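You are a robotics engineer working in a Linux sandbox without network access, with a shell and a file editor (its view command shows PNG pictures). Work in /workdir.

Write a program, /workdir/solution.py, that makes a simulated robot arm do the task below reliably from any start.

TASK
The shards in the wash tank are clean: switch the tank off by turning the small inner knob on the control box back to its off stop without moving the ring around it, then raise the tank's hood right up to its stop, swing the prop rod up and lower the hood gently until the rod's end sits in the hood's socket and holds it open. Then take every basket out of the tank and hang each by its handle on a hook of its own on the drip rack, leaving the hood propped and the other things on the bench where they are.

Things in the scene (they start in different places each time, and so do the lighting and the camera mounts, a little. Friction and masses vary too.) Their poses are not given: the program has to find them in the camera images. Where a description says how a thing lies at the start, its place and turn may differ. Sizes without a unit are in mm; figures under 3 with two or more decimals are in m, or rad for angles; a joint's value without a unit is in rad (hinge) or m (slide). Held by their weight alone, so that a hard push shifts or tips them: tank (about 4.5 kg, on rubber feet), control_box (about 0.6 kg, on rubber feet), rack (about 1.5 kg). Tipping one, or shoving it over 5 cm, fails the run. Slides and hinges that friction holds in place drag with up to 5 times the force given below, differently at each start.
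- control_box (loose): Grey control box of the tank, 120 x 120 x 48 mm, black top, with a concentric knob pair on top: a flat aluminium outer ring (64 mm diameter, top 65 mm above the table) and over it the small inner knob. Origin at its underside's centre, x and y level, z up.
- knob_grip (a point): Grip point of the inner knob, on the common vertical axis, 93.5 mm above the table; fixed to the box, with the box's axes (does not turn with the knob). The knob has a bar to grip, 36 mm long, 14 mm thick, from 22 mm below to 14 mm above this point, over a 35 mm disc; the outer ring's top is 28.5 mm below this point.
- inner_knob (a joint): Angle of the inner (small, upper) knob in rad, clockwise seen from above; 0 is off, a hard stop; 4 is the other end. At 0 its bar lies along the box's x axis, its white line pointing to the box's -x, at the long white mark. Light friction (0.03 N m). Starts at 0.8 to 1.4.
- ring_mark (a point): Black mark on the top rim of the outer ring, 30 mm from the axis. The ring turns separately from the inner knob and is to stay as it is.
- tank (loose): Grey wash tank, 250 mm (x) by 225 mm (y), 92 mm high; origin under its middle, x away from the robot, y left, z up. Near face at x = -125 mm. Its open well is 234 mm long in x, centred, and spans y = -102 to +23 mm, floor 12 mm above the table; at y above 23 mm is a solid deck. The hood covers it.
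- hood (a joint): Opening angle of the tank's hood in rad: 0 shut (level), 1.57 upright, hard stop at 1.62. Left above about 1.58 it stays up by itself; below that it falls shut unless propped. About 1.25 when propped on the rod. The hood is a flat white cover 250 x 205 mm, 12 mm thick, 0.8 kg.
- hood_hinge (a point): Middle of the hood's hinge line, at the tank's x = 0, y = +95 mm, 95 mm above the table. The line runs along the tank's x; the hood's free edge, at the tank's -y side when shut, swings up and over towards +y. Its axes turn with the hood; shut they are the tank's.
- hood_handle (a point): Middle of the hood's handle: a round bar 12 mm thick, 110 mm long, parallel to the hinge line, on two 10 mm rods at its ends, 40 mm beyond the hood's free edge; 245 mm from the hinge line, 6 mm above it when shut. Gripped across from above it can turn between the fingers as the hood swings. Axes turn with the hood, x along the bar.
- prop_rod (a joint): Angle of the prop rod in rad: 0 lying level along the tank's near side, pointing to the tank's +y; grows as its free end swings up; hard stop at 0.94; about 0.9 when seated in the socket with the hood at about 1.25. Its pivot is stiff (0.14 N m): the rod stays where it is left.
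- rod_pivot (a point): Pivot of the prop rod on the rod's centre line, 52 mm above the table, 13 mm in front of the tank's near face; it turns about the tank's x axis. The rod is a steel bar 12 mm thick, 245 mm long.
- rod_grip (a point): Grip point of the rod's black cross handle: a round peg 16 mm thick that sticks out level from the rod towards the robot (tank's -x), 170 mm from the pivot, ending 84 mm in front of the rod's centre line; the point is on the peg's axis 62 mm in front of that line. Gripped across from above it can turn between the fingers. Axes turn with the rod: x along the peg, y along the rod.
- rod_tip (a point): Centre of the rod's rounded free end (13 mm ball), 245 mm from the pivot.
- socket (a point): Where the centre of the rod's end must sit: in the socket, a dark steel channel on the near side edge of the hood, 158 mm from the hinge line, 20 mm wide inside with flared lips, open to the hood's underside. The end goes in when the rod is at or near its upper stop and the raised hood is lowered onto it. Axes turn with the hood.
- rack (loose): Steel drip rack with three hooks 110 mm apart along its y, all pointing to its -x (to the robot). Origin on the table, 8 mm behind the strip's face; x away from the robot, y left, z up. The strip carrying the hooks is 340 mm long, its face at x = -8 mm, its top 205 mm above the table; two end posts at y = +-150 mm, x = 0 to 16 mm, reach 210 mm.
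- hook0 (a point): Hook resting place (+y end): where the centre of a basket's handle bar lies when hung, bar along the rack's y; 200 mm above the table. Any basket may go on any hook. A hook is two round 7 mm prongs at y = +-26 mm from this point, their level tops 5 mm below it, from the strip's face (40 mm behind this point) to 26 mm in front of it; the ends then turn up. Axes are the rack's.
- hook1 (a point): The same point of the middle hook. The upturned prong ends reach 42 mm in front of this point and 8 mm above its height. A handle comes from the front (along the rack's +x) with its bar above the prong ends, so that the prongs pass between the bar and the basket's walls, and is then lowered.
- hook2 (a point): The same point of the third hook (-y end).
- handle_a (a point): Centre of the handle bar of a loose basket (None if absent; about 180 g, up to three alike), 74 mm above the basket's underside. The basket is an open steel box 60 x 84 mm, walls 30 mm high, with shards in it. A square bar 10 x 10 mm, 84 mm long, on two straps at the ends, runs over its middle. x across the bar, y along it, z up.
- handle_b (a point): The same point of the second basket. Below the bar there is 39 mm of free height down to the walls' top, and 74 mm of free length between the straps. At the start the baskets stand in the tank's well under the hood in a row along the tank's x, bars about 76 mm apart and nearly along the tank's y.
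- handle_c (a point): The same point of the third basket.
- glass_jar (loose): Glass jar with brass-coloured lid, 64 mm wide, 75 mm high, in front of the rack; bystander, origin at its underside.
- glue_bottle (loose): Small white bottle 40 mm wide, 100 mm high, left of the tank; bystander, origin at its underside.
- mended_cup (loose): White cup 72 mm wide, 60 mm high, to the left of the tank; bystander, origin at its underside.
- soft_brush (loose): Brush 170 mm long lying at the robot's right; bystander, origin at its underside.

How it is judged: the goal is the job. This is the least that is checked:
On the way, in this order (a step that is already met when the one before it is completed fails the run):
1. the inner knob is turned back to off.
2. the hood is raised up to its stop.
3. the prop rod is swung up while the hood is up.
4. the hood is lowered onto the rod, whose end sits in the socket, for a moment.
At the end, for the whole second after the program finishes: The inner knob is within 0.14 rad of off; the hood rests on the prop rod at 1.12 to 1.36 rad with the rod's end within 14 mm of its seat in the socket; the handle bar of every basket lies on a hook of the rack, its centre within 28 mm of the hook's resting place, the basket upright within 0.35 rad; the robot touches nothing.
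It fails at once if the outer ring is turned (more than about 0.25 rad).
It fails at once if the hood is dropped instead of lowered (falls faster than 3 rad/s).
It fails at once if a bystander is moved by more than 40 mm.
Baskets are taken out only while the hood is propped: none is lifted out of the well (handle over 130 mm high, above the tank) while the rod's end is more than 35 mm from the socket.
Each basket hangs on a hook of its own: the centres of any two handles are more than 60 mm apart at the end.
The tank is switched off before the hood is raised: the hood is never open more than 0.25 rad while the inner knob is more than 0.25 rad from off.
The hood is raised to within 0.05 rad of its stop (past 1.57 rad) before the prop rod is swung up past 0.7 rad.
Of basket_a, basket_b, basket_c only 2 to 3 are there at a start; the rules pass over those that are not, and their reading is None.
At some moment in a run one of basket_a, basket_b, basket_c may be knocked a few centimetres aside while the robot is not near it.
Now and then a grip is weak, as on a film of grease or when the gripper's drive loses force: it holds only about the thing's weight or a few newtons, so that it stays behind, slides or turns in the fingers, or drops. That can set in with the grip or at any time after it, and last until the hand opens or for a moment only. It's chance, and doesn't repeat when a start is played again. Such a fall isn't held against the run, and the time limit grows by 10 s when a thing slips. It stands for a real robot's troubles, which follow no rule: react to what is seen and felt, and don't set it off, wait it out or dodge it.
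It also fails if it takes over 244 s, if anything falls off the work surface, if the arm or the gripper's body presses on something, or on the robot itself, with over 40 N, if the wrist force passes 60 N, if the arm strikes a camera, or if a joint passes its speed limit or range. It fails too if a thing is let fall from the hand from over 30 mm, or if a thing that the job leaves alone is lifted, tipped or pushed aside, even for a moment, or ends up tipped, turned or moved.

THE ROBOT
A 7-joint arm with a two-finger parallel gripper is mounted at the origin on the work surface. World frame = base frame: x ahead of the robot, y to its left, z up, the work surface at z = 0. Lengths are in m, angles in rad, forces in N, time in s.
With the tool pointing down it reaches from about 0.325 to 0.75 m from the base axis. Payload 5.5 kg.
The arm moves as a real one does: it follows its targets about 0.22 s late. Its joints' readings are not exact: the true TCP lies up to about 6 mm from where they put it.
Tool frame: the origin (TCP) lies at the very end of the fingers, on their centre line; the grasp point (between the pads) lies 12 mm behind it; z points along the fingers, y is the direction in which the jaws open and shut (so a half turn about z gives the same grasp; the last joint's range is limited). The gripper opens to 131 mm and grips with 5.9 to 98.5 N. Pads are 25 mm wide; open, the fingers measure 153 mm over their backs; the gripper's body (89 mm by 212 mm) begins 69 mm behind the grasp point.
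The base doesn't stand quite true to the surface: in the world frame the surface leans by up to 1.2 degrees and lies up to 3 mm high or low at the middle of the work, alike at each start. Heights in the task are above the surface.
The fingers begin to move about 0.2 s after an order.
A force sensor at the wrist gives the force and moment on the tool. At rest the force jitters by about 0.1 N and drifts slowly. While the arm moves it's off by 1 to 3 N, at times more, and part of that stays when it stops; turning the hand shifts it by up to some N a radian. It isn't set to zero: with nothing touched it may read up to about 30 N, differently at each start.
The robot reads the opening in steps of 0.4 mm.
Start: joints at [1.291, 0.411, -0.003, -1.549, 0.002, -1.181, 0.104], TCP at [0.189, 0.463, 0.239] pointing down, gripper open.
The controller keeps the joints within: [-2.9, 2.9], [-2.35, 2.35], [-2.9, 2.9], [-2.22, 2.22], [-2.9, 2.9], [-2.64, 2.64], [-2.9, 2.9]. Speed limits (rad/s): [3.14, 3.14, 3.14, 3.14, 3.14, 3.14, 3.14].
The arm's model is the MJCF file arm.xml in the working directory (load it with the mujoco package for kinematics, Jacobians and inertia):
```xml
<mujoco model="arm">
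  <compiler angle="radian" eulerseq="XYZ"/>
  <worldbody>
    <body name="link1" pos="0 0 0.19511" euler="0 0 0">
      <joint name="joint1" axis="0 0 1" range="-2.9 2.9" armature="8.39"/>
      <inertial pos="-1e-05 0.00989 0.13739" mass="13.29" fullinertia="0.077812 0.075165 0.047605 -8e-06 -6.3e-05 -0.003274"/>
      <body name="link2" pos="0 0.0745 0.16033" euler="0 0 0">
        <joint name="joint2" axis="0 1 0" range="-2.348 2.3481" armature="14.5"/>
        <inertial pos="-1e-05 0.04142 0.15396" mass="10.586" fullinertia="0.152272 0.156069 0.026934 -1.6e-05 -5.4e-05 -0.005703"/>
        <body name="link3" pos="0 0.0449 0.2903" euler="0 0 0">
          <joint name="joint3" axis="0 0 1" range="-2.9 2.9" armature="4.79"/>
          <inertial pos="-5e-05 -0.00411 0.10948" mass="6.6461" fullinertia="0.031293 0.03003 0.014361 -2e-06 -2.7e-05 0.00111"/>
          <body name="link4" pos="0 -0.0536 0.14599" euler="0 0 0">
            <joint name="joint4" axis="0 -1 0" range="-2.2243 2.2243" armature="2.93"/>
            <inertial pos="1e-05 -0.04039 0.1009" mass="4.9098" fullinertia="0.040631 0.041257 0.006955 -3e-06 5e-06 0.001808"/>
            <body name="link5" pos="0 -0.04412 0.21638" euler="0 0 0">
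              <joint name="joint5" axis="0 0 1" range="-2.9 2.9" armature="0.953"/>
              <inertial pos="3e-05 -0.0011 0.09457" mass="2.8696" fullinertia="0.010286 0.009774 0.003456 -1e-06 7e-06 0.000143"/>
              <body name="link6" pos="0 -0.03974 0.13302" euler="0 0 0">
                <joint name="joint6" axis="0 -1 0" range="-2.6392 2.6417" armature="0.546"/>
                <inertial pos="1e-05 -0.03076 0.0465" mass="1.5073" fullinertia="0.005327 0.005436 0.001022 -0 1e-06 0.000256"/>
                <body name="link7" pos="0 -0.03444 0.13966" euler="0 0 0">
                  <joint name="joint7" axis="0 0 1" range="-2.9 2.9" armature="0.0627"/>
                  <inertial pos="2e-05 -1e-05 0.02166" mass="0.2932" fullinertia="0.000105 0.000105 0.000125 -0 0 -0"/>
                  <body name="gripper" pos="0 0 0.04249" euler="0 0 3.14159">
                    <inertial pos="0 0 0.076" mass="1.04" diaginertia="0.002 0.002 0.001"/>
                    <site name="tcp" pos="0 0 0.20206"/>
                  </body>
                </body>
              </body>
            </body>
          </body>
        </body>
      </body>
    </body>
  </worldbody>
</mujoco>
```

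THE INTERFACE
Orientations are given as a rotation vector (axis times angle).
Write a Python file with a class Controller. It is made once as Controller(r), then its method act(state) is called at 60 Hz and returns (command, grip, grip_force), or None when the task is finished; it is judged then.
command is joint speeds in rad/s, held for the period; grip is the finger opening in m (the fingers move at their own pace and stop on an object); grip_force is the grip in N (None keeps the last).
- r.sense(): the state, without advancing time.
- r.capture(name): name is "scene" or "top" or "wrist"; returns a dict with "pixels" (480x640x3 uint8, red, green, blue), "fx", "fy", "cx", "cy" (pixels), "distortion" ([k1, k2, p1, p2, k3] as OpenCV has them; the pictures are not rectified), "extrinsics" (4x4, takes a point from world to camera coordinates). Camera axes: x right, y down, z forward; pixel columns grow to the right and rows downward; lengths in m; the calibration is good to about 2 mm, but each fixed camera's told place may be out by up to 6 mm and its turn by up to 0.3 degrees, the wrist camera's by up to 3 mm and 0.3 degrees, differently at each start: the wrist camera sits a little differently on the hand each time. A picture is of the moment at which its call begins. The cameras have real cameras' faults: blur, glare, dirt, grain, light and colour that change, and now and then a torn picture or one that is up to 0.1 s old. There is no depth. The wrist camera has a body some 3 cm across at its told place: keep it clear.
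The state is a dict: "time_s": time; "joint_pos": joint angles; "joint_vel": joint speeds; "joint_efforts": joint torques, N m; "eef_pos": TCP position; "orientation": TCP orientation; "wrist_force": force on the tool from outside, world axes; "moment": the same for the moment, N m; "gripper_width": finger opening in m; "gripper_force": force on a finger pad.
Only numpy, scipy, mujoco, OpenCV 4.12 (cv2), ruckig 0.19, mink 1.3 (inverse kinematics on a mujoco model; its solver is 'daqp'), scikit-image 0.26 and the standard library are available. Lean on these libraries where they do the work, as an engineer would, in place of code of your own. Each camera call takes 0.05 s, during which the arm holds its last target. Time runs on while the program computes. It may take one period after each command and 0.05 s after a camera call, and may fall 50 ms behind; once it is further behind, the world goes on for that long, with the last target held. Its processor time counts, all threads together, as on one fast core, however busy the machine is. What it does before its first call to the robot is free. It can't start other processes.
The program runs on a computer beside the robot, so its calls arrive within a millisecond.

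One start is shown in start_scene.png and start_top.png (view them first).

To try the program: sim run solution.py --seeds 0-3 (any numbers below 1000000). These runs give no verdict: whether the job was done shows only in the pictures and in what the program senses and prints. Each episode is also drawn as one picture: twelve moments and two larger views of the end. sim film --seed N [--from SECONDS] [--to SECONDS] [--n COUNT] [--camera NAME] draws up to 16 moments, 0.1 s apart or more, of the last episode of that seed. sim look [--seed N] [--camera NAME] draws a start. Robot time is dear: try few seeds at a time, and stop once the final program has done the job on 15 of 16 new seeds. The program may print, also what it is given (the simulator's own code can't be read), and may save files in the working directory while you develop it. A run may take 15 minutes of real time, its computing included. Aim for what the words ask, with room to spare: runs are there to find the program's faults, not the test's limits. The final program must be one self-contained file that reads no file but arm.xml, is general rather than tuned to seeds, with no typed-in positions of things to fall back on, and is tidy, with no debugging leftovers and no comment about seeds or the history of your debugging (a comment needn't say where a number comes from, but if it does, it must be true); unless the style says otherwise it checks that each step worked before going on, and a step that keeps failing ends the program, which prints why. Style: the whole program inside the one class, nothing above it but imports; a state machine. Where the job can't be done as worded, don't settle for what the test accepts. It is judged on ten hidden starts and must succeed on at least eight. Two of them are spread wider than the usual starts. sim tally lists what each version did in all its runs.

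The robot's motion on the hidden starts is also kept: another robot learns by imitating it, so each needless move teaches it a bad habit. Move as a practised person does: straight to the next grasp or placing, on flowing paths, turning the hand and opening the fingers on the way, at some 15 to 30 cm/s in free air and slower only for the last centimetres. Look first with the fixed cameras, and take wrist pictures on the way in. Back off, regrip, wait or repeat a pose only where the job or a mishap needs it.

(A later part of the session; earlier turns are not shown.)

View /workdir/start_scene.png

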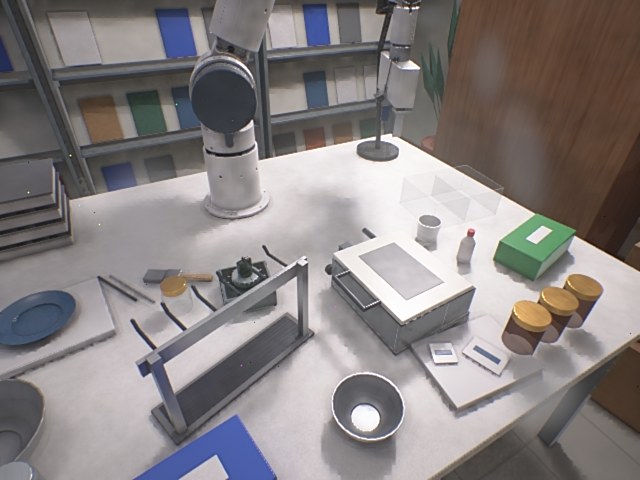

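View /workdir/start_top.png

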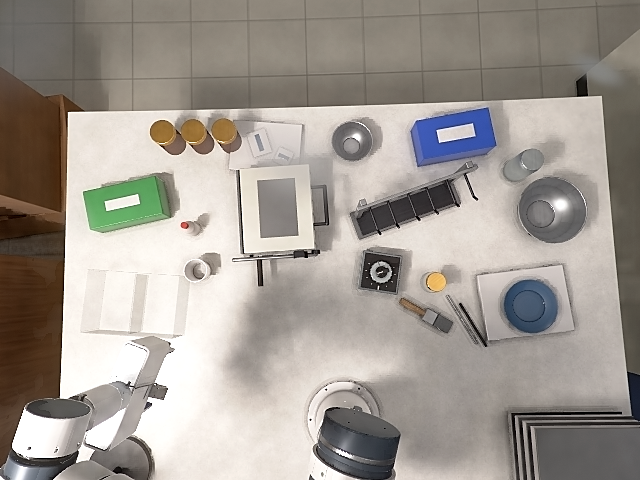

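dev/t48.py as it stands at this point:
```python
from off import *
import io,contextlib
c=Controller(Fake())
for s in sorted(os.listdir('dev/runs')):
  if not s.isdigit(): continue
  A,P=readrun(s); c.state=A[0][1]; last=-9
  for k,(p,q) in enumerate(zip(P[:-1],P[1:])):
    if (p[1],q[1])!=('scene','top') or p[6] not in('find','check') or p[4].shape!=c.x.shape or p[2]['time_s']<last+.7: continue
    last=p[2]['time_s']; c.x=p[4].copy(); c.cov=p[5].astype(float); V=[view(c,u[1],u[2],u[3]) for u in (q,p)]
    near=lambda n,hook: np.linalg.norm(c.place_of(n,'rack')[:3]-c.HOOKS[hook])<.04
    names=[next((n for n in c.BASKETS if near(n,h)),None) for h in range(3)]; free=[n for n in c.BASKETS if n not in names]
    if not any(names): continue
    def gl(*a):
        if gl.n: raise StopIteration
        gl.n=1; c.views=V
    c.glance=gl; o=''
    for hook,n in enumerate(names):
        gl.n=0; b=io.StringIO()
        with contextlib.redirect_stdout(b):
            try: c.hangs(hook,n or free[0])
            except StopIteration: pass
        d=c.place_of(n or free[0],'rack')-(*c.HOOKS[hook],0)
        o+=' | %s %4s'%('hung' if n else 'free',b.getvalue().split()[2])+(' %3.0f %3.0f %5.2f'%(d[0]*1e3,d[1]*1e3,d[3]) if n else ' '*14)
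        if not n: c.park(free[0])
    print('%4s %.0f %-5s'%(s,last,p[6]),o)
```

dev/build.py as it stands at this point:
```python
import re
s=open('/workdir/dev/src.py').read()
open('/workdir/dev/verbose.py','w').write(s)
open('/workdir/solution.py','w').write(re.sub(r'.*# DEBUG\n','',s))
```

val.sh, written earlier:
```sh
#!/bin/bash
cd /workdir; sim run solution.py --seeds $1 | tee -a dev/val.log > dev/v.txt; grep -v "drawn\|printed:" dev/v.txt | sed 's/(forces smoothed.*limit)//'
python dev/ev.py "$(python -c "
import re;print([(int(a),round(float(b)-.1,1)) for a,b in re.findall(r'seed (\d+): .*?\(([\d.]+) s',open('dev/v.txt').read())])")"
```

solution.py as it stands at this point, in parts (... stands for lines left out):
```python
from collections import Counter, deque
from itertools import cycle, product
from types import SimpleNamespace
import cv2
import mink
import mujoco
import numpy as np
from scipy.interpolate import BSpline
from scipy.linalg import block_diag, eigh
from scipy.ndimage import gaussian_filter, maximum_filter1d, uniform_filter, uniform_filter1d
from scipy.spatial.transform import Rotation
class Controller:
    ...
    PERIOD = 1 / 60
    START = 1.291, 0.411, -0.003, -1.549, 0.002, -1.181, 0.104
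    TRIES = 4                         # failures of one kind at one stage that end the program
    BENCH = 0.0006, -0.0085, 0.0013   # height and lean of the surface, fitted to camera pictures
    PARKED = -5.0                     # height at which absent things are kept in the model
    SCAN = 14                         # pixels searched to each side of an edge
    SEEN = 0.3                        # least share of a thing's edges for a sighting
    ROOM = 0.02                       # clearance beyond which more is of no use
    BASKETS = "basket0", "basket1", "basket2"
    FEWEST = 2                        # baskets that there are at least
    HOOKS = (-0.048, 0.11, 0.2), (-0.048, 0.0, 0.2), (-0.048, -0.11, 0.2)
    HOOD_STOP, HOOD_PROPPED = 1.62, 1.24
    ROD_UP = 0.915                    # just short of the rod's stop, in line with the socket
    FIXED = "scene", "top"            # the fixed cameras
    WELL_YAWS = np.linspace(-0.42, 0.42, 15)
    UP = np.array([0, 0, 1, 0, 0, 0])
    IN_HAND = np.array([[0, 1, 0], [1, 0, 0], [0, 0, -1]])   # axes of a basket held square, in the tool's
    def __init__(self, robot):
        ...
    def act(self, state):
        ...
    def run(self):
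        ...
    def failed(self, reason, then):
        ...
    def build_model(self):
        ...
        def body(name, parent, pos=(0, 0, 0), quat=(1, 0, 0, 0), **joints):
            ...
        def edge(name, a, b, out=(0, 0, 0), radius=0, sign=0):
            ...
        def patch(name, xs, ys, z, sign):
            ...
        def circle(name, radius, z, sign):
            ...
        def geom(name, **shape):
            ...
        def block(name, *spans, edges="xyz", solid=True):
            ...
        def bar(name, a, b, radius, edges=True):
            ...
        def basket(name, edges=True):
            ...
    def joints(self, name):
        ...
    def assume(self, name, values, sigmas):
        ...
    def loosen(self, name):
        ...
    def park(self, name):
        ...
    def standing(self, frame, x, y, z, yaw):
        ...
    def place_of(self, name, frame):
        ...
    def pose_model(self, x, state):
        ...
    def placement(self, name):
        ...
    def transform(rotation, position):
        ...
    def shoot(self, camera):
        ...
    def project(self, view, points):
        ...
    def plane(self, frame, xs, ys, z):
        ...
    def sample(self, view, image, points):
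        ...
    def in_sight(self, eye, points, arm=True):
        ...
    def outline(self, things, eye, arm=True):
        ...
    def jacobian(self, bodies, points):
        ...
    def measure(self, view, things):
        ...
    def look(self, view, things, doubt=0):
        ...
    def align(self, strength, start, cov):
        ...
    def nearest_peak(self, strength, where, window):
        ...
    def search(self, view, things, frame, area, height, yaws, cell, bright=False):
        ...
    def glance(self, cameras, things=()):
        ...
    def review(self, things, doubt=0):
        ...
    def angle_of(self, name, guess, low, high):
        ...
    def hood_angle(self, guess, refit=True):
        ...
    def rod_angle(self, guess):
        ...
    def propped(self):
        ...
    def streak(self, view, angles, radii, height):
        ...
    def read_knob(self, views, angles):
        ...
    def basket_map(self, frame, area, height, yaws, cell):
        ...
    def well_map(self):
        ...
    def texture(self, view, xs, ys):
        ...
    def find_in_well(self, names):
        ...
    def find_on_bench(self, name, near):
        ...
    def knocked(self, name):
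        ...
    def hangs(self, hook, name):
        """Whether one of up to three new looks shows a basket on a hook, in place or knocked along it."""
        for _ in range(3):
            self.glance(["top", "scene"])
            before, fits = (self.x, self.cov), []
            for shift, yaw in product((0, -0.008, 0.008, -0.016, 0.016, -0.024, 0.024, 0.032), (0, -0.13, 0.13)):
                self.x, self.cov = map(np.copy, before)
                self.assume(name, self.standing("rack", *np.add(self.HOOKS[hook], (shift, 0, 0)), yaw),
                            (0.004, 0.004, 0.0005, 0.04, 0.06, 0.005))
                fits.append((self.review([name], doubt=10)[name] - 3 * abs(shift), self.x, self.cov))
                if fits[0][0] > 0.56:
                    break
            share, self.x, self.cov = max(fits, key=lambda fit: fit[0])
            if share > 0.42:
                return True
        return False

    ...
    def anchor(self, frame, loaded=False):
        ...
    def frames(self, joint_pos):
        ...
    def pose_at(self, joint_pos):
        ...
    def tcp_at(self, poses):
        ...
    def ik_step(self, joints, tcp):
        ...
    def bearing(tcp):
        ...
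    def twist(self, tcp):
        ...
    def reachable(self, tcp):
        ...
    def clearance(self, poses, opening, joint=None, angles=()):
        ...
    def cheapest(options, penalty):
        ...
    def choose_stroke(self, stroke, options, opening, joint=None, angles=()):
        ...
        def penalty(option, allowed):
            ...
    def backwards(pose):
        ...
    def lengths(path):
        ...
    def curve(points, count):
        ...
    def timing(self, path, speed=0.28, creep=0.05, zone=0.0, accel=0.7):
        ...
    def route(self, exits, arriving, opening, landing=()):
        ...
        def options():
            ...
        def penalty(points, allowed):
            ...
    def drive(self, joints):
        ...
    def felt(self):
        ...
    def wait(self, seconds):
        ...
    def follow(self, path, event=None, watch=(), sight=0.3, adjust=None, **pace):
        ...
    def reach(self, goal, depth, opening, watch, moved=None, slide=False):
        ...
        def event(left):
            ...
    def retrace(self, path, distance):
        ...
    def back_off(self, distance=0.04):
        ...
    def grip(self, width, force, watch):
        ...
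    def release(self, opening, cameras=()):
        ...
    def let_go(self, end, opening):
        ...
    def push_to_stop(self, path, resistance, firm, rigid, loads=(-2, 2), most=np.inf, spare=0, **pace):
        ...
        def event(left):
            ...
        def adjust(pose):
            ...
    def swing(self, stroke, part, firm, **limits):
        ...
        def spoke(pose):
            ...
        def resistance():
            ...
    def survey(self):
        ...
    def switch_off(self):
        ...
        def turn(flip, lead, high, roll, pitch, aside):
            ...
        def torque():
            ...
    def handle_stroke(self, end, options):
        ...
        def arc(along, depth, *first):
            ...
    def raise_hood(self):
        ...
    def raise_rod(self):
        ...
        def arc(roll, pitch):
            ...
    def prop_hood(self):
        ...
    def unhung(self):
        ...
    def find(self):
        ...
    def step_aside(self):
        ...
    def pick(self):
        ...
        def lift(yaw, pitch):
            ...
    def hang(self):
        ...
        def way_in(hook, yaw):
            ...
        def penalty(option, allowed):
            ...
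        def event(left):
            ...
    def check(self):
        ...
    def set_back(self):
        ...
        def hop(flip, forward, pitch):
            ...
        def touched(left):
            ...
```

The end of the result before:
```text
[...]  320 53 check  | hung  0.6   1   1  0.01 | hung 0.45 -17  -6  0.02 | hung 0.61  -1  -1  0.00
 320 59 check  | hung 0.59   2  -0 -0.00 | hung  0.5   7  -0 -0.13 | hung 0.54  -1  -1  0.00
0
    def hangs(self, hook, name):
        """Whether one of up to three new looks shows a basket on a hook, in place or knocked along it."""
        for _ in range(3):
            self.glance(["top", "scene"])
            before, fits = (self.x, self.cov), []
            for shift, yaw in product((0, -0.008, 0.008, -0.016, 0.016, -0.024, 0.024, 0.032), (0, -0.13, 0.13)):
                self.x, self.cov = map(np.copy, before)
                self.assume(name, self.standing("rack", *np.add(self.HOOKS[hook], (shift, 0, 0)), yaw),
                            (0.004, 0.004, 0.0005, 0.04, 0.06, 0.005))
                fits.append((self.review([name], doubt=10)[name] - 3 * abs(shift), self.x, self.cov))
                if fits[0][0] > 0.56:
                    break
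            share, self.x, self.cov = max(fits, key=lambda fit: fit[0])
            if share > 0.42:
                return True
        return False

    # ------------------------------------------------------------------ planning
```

```bash
cd /workdir; sed -i 's/if fits\[0\]\[0\] > 0.56:/if fits[0][0] > 0.5:/' dev/src.py; (cd dev; python t48.py | grep "^ 315\|^ 320 5"); python dev/build.py; cp solution.py dev/sol_v4.py; md5sum solution.py; dev/val.sh 324-327
```

View /workdir/dev/o.png

```text
 315 42 find   | hung 0.55  -0  -1  0.03 | free 0.18               | free 0.26              
 315 50 find   | hung 0.64  -1  -1  0.00 | hung 0.67  -1  -2  0.00 | free 0.23              
 315 60 find   | hung 0.54  -0  -1  0.00 | hung  0.6  29  -6 -0.00 | hung 0.61   1  -3 -0.00
 315 60 check  | hung 0.57  -0  -1  0.00 | hung 0.59  30  -6 -0.01 | hung  0.6   1  -3  0.00
 315 66 check  | hung 0.53  -1  -2  0.01 | hung 0.63  -2  -1  0.01 | hung 0.63  -2  -2  0.01
 320 52 find   | hung 0.53   1  -0 -0.00 | hung 0.48 -20  -6 -0.10 | hung 0.66  -1  -1  0.00
 320 53 check  | hung 0.53   1  -0  0.00 | hung  0.5 -17  -7  0.02 | hung 0.61  -1  -1  0.00
 320 59 check  | hung 0.53   1  -0 -0.00 | hung  0.5   7  -0 -0.13 | hung 0.54  -1  -1  0.00
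e7a3cf180021153b76d2dc08d7b18af4  solution.py
seed 324: ran (52.99 s, 1.04 s of it while the program computed)
  peaks : {'wrist_N': 23.33, 'joint_speed': 0.37}
    The job is done.
seed 325: ran (51.43 s, 1.72 s of it while the program computed)
  peaks : {'wrist_N': 23.98, 'joint_speed': 0.4}
    The job is done.
seed 326: ran (52.15 s, 1.1 s of it while the program computed)
  peaks : {'wrist_N': 16.92, 'joint_speed': 0.36}
    The job is done.
seed 327: ran (50.56 s, 1.01 s of it while the program computed)
  peaks : {'wrist_N': 17.45, 'joint_speed': 0.37}
    The job is done.
4 run
```

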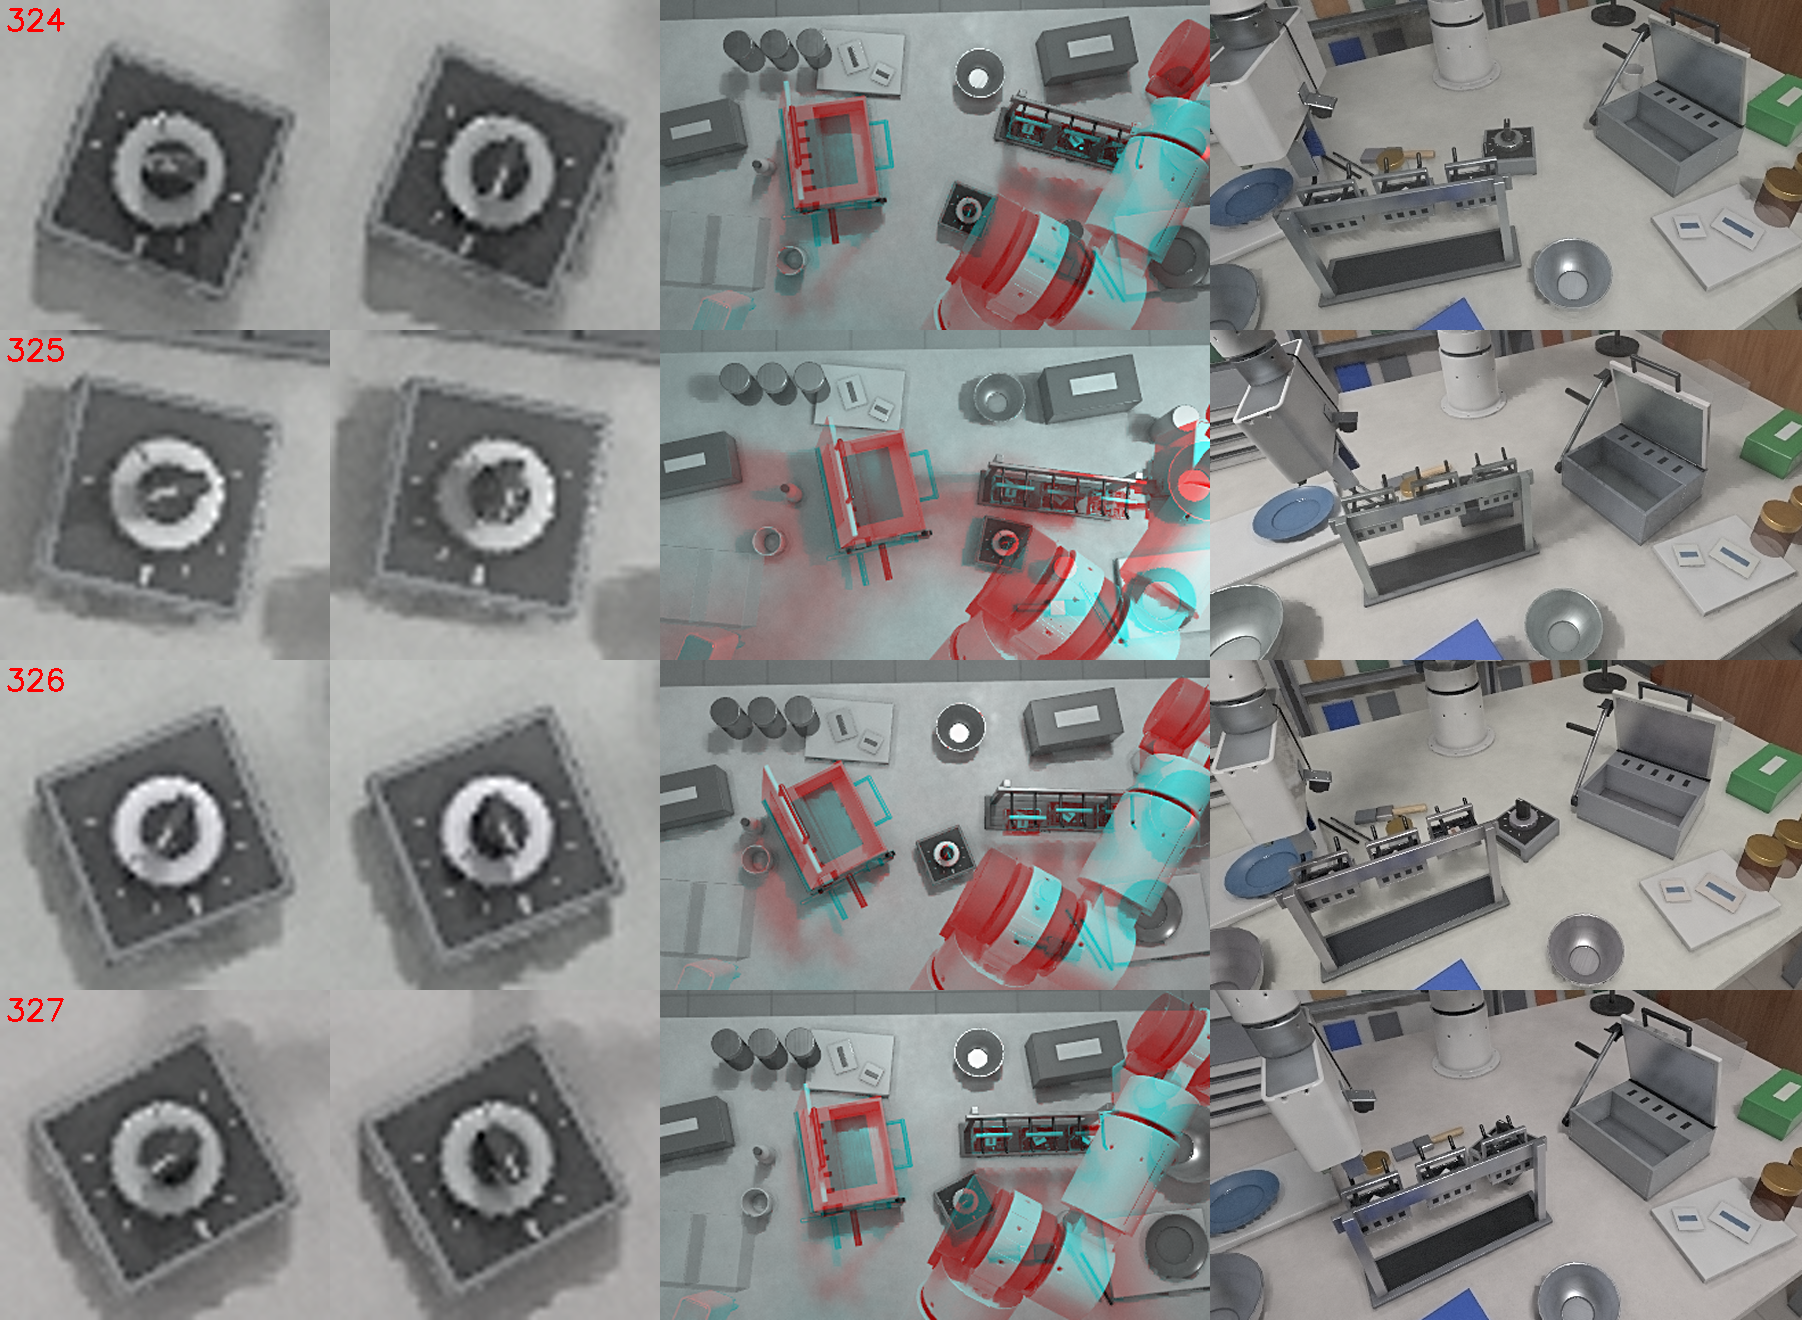

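```bash
cd /workdir; dev/val.sh 328-331
```

View /workdir/dev/o.png

```text
seed 328: ran (42.01 s, 0.84 s of it while the program computed)
  peaks : {'wrist_N': 17.16, 'joint_speed': 0.37}
    The job is done.
seed 329: ran (51.0 s, 1.18 s of it while the program computed)
  peaks : {'wrist_N': 18.32, 'joint_speed': 0.37}
    The job is done.
seed 330: ran (51.84 s, 1.06 s of it while the program computed)
  peaks : {'wrist_N': 18.76, 'joint_speed': 0.38}
    The job is done.
seed 331: ran (52.43 s, 1.16 s of it while the program computed)
  peaks : {'wrist_N': 25.15, 'joint_speed': 0.37}
    27.9 s, hang: the basket slipped from the fingers
    The job is done.
4 run
```

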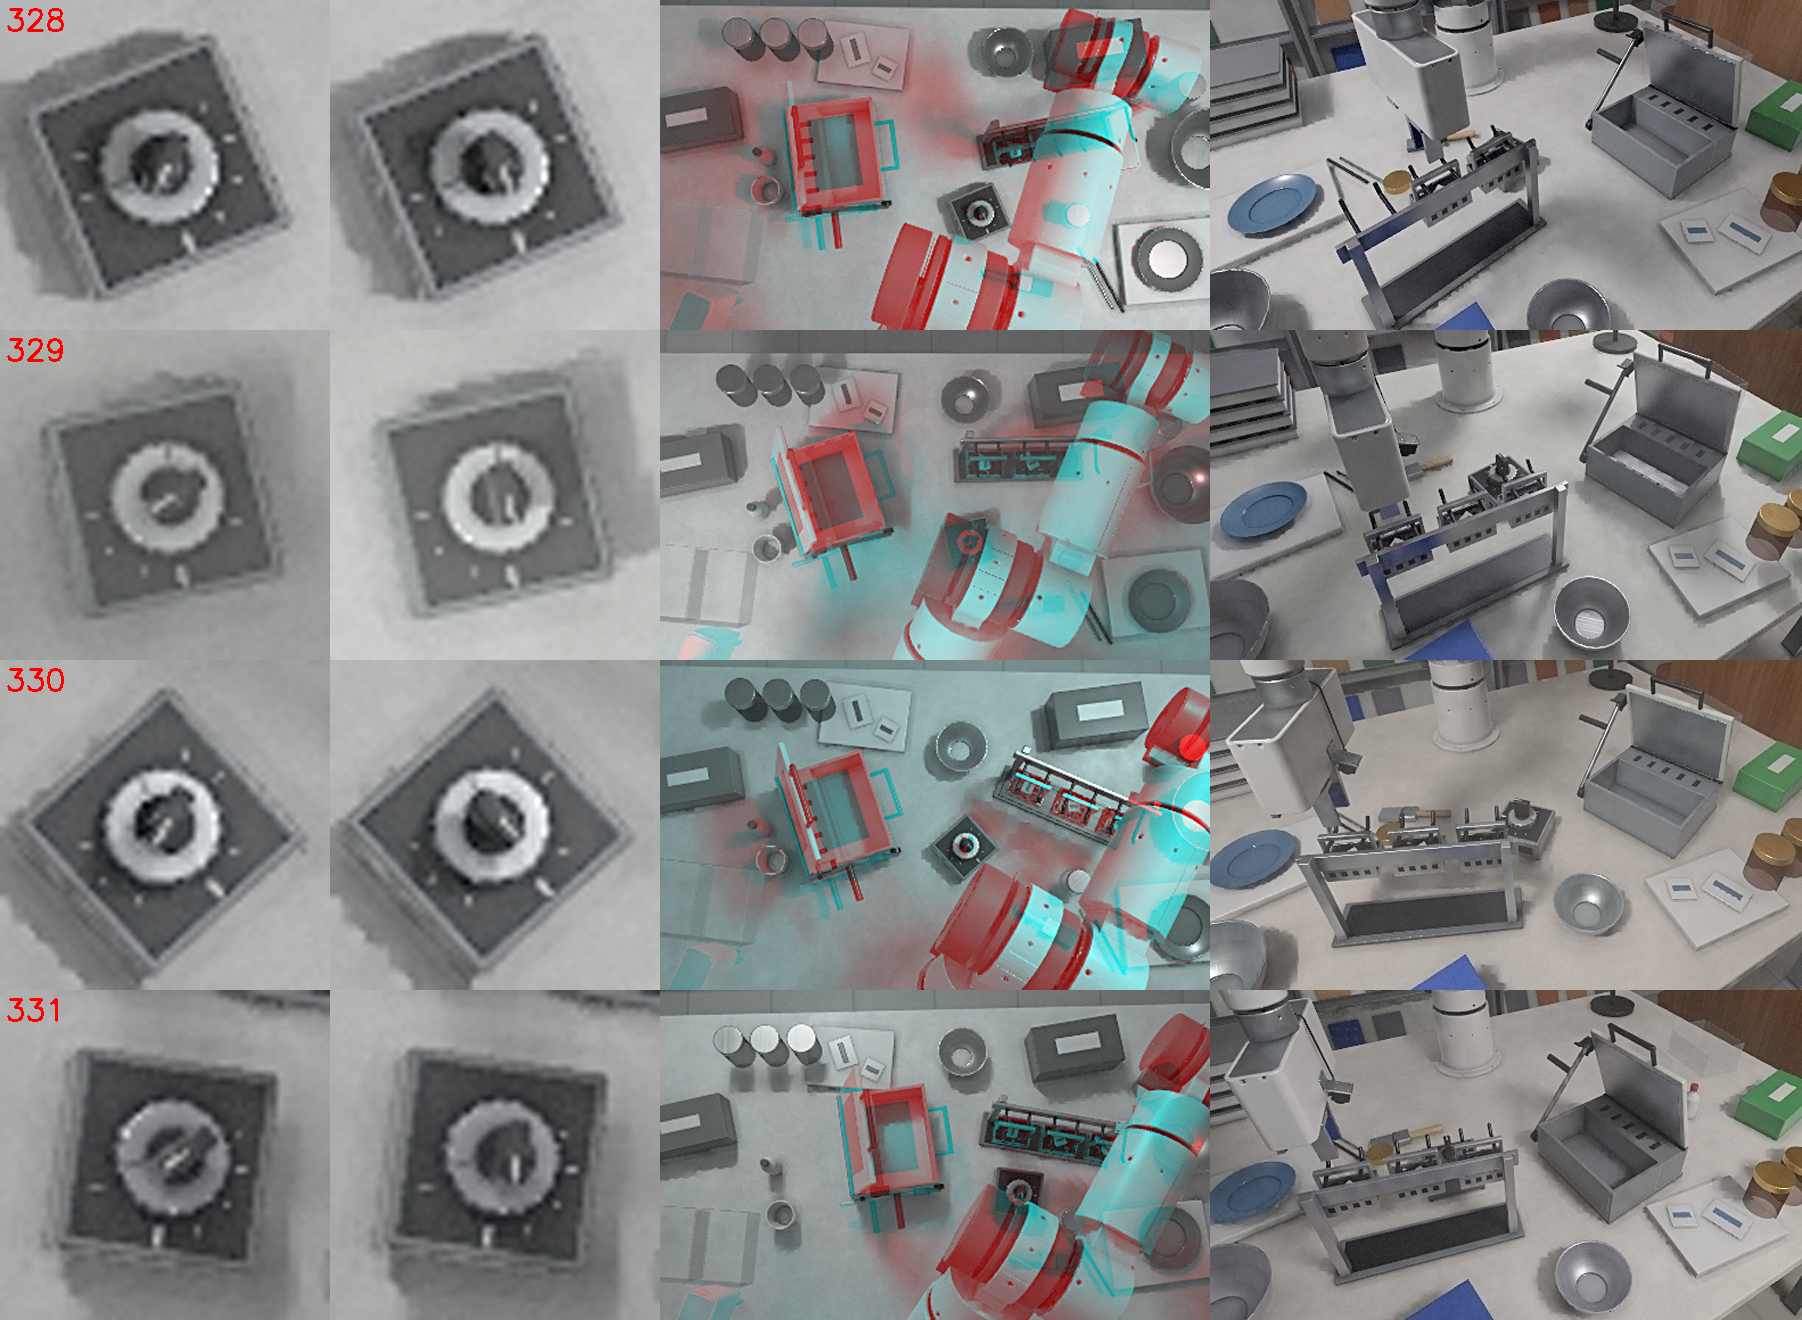

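```bash
cd /workdir; dev/val.sh 332-335
```

View /workdir/dev/o.png

```text
seed 332: ran (49.46 s, 0.96 s of it while the program computed)
  peaks : {'wrist_N': 18.27, 'joint_speed': 0.34}
    The job is done.
seed 333: ran (41.89 s, 0.84 s of it while the program computed)
  peaks : {'wrist_N': 28.28, 'joint_speed': 0.39}
    The job is done.
seed 334: ran (53.12 s, 1.53 s of it while the program computed)
  peaks : {'wrist_N': 29.01, 'joint_speed': 0.4}
    The job is done.
seed 335: ran (42.78 s, 0.99 s of it while the program computed)
  peaks : {'wrist_N': 26.51, 'joint_speed': 0.35}
    The job is done.
4 run
```

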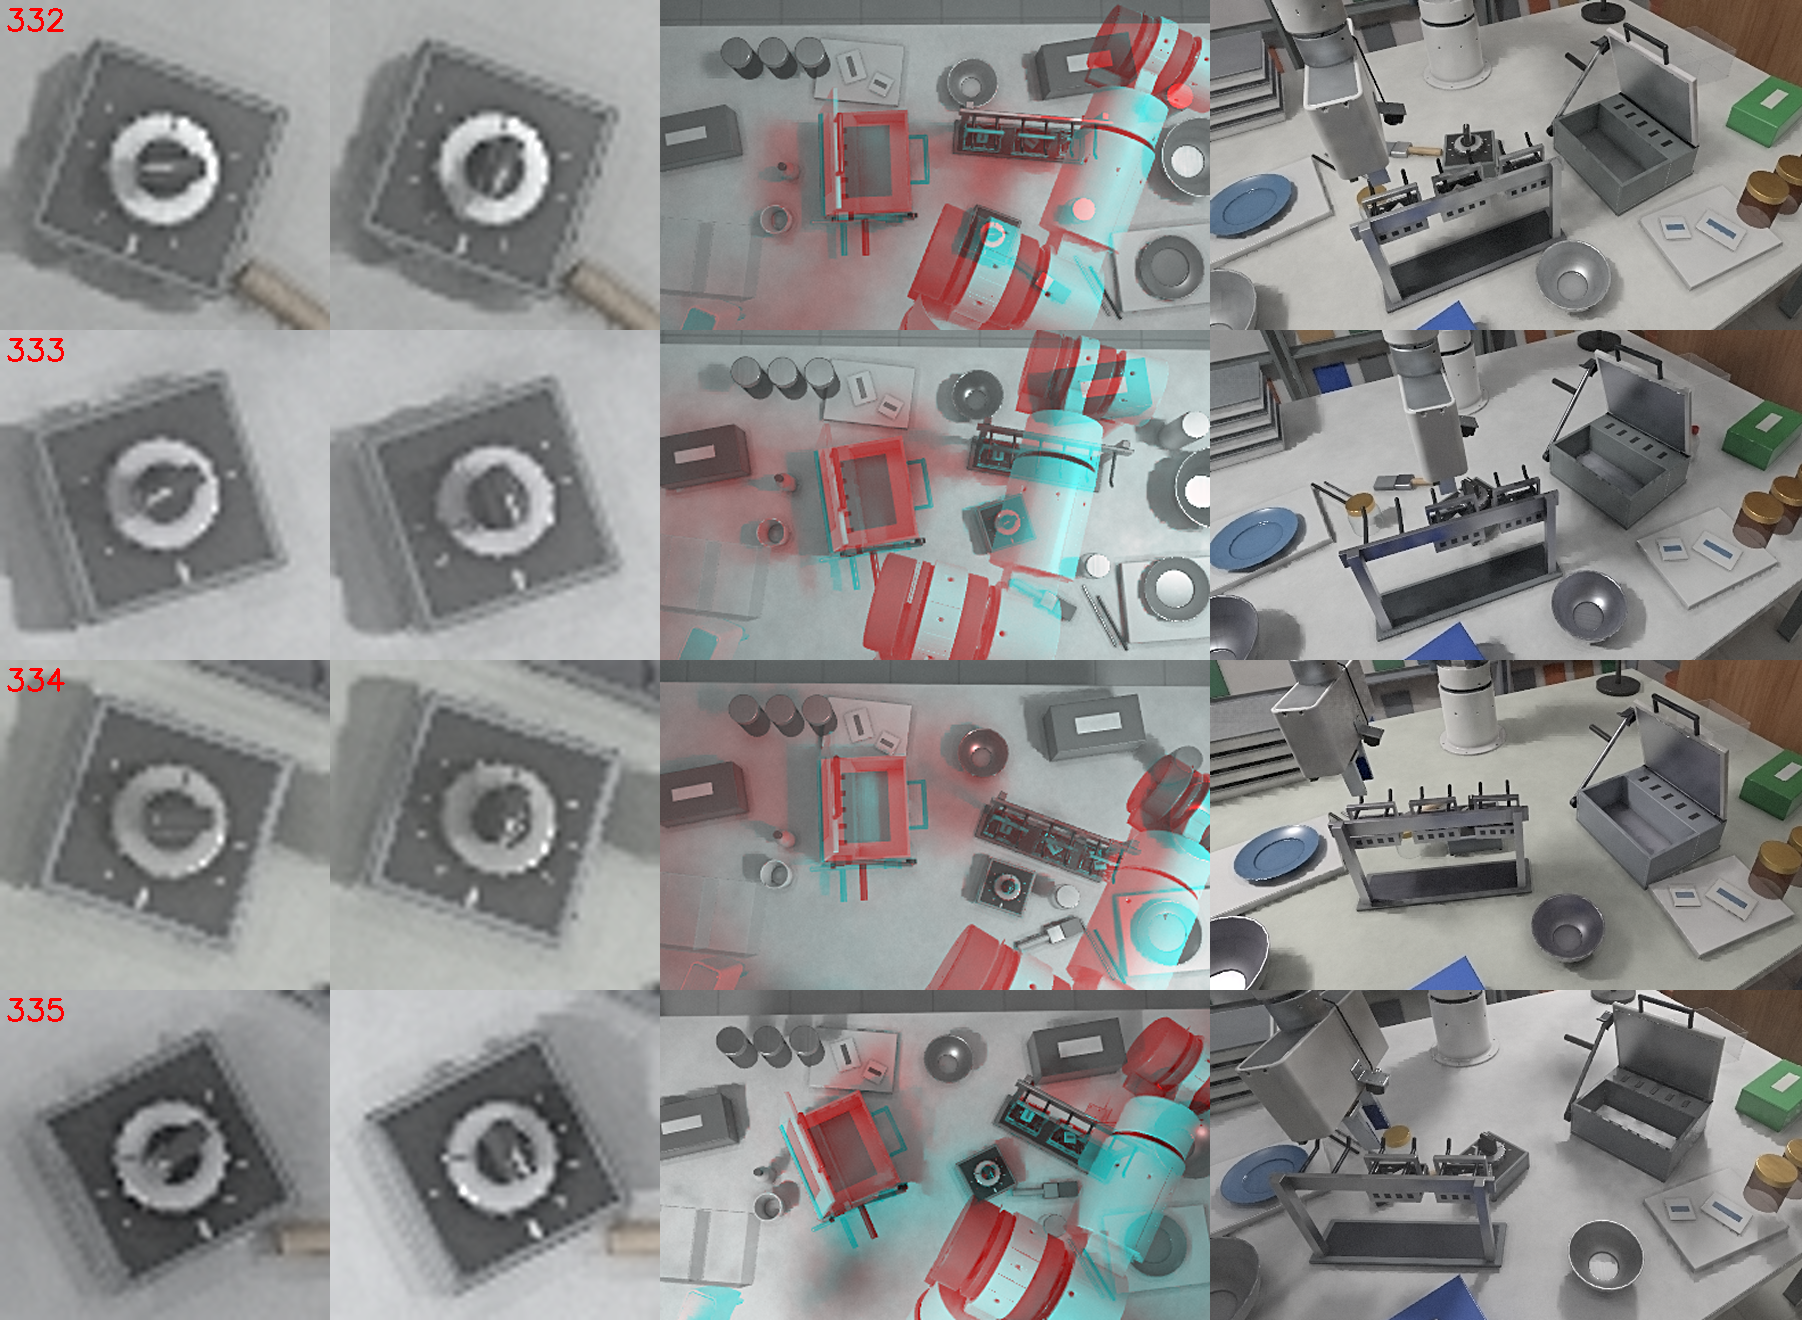

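```bash
cd /workdir; dev/val.sh 336-339; sim tally | tail -6; md5sum solution.py
```

View /workdir/dev/o.png

```text
seed 336: ran (50.75 s, 1.37 s of it while the program computed)
  peaks : {'wrist_N': 22.13, 'joint_speed': 0.67}
    The job is done.
seed 337: ran (42.8 s, 1.03 s of it while the program computed)
  peaks : {'wrist_N': 19.97, 'joint_speed': 0.43}
    The job is done.
seed 338: ran (52.29 s, 1.23 s of it while the program computed)
  peaks : {'wrist_N': 13.72, 'joint_speed': 0.44}
    The job is done.
seed 339: ran (50.77 s, 1.52 s of it while the program computed)
  peaks : {'wrist_N': 21.18, 'joint_speed': 0.37}
    The job is done.
4 run
version 12, dev/rec.py: 5 runs, on seeds 104,309,311; peak wrist force 31 N, highest fall 0 mm, largest shift of a thing to be left alone 3 mm
version 13, solution.py: 12 runs, on seeds 300-311; peak wrist force 24 N, highest fall 0 mm, largest shift of a thing to be left alone 4 mm
version 14, solution.py: 4 runs, on seeds 312-315; peak wrist force 31 N, highest fall 0 mm, largest shift of a thing to be left alone 5 mm
version 15, dev/rec.py: 4 runs, on seeds 315,320; peak wrist force 31 N, highest fall 0 mm, largest shift of a thing to be left alone 2 mm
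version 16, solution.py: 8 runs, on seeds 316-323; peak wrist force 34 N, highest fall 0 mm, largest shift of a thing to be left alone 4 mm
version 17, solution.py as it stands: 16 runs, on seeds 324-339; peak wrist force 29 N, highest fall 0 mm, largest shift of a thing to be left alone 5 mm
e7a3cf180021153b76d2dc08d7b18af4  solution.py
```

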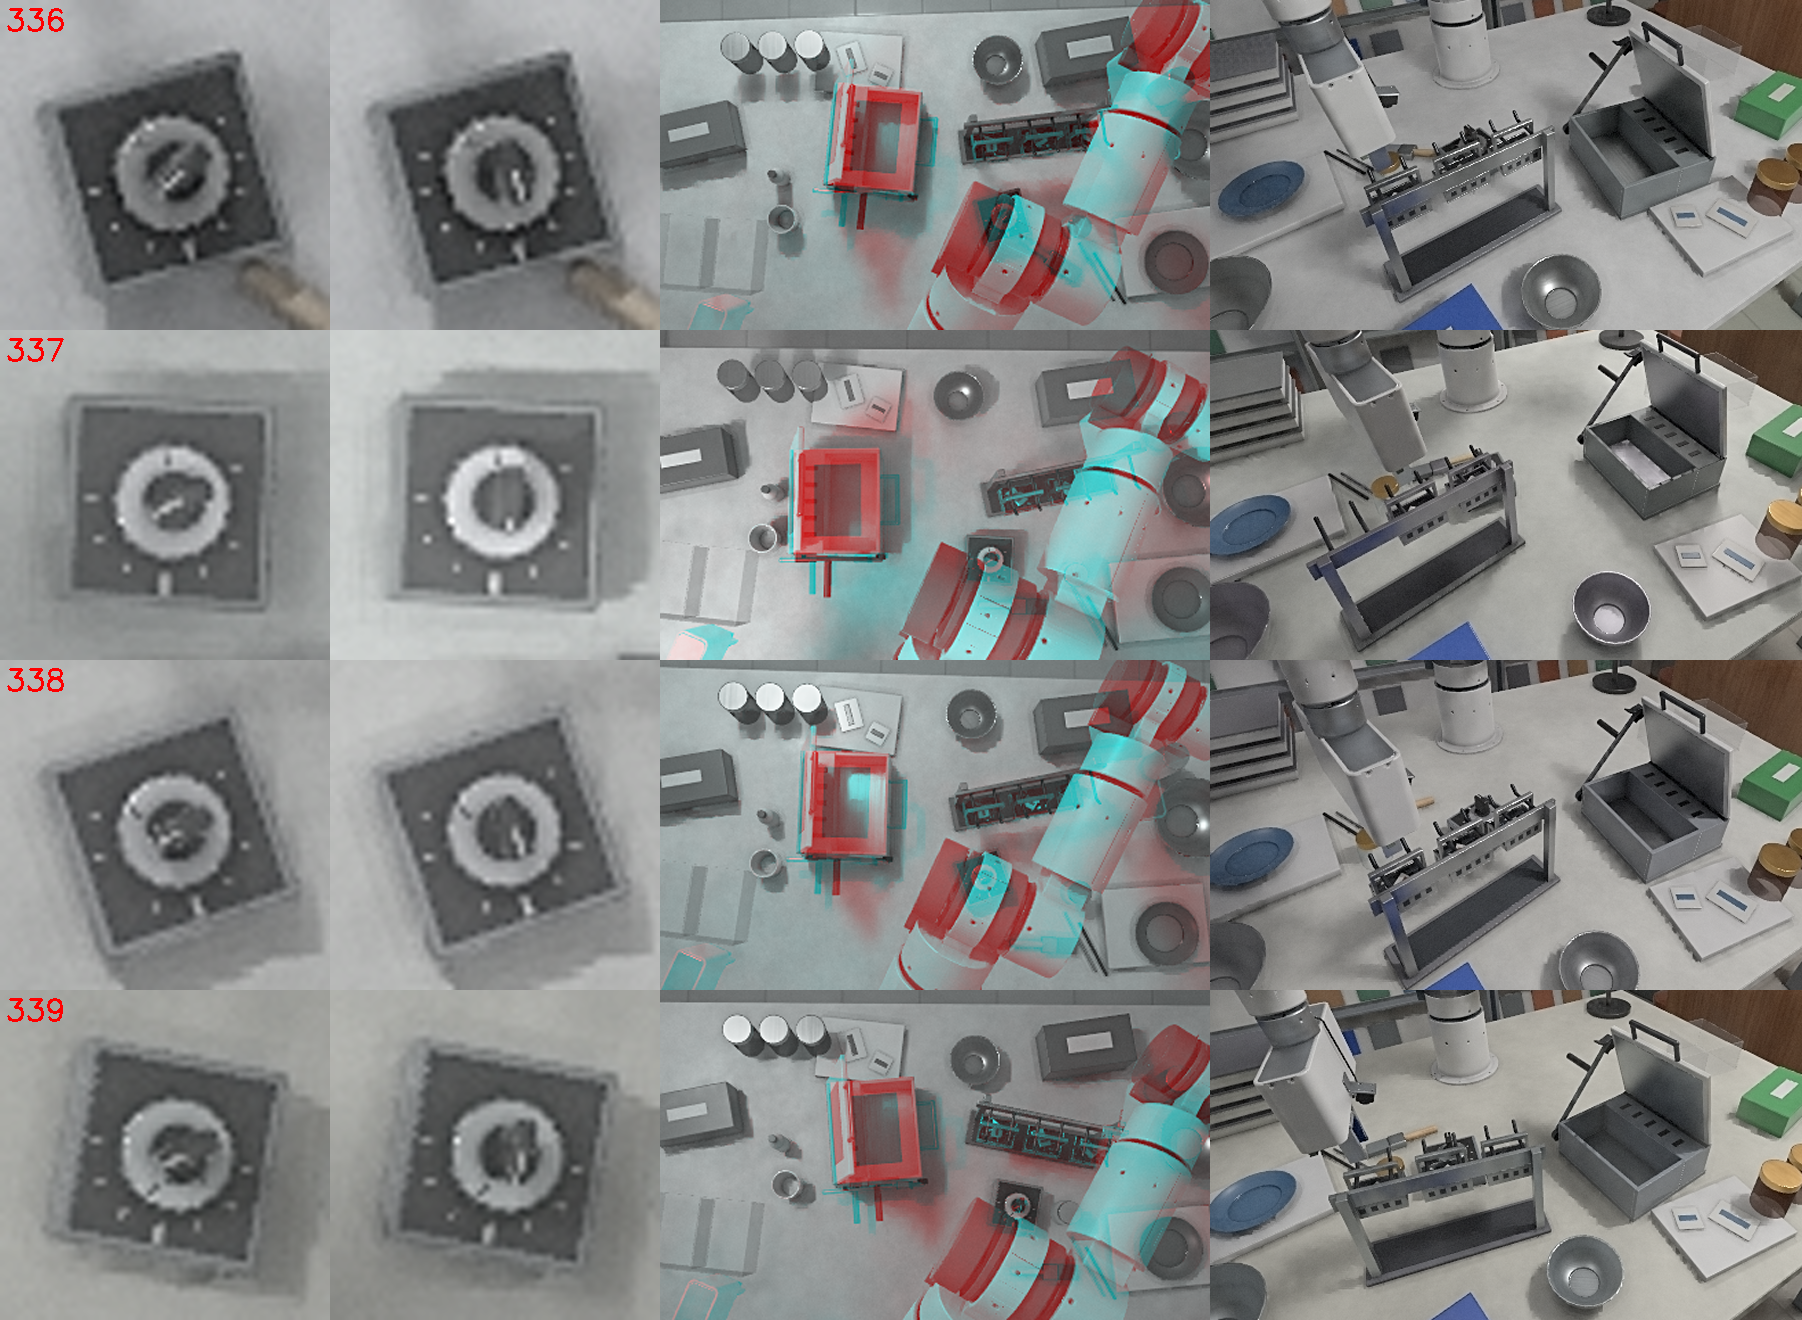

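```bash
cd /workdir; grep -n -i "debug\|seed\|open(\|/workdir\|pickle" solution.py; grep -n "arm.xml\|print(" solution.py; head -16 solution.py; wc -l solution.py; cmp solution.py dev/sol_v4.py && echo "same as validated"
```

```text
49:        arm = mujoco.MjModel.from_xml_path("arm.xml")
88:        print("The job is done." if self.step == "done" else "Stopped: the job is not done.")
94:        print(f"{self.state['time_s']:.1f} s, {self.step}: {reason}")
105:        spec = mujoco.MjSpec.from_file("arm.xml")
from collections import Counter, deque
from itertools import cycle, product
from types import SimpleNamespace

import cv2
import mink
import mujoco
import numpy as np
from scipy.interpolate import BSpline
from scipy.linalg import block_diag, eigh
from scipy.ndimage import gaussian_filter, maximum_filter1d, uniform_filter, uniform_filter1d
from scipy.spatial.transform import Rotation


class Controller:
    """Switches the wash tank off, props its hood open and hangs its baskets on the drip rack.
1422 solution.py
same as validated
```

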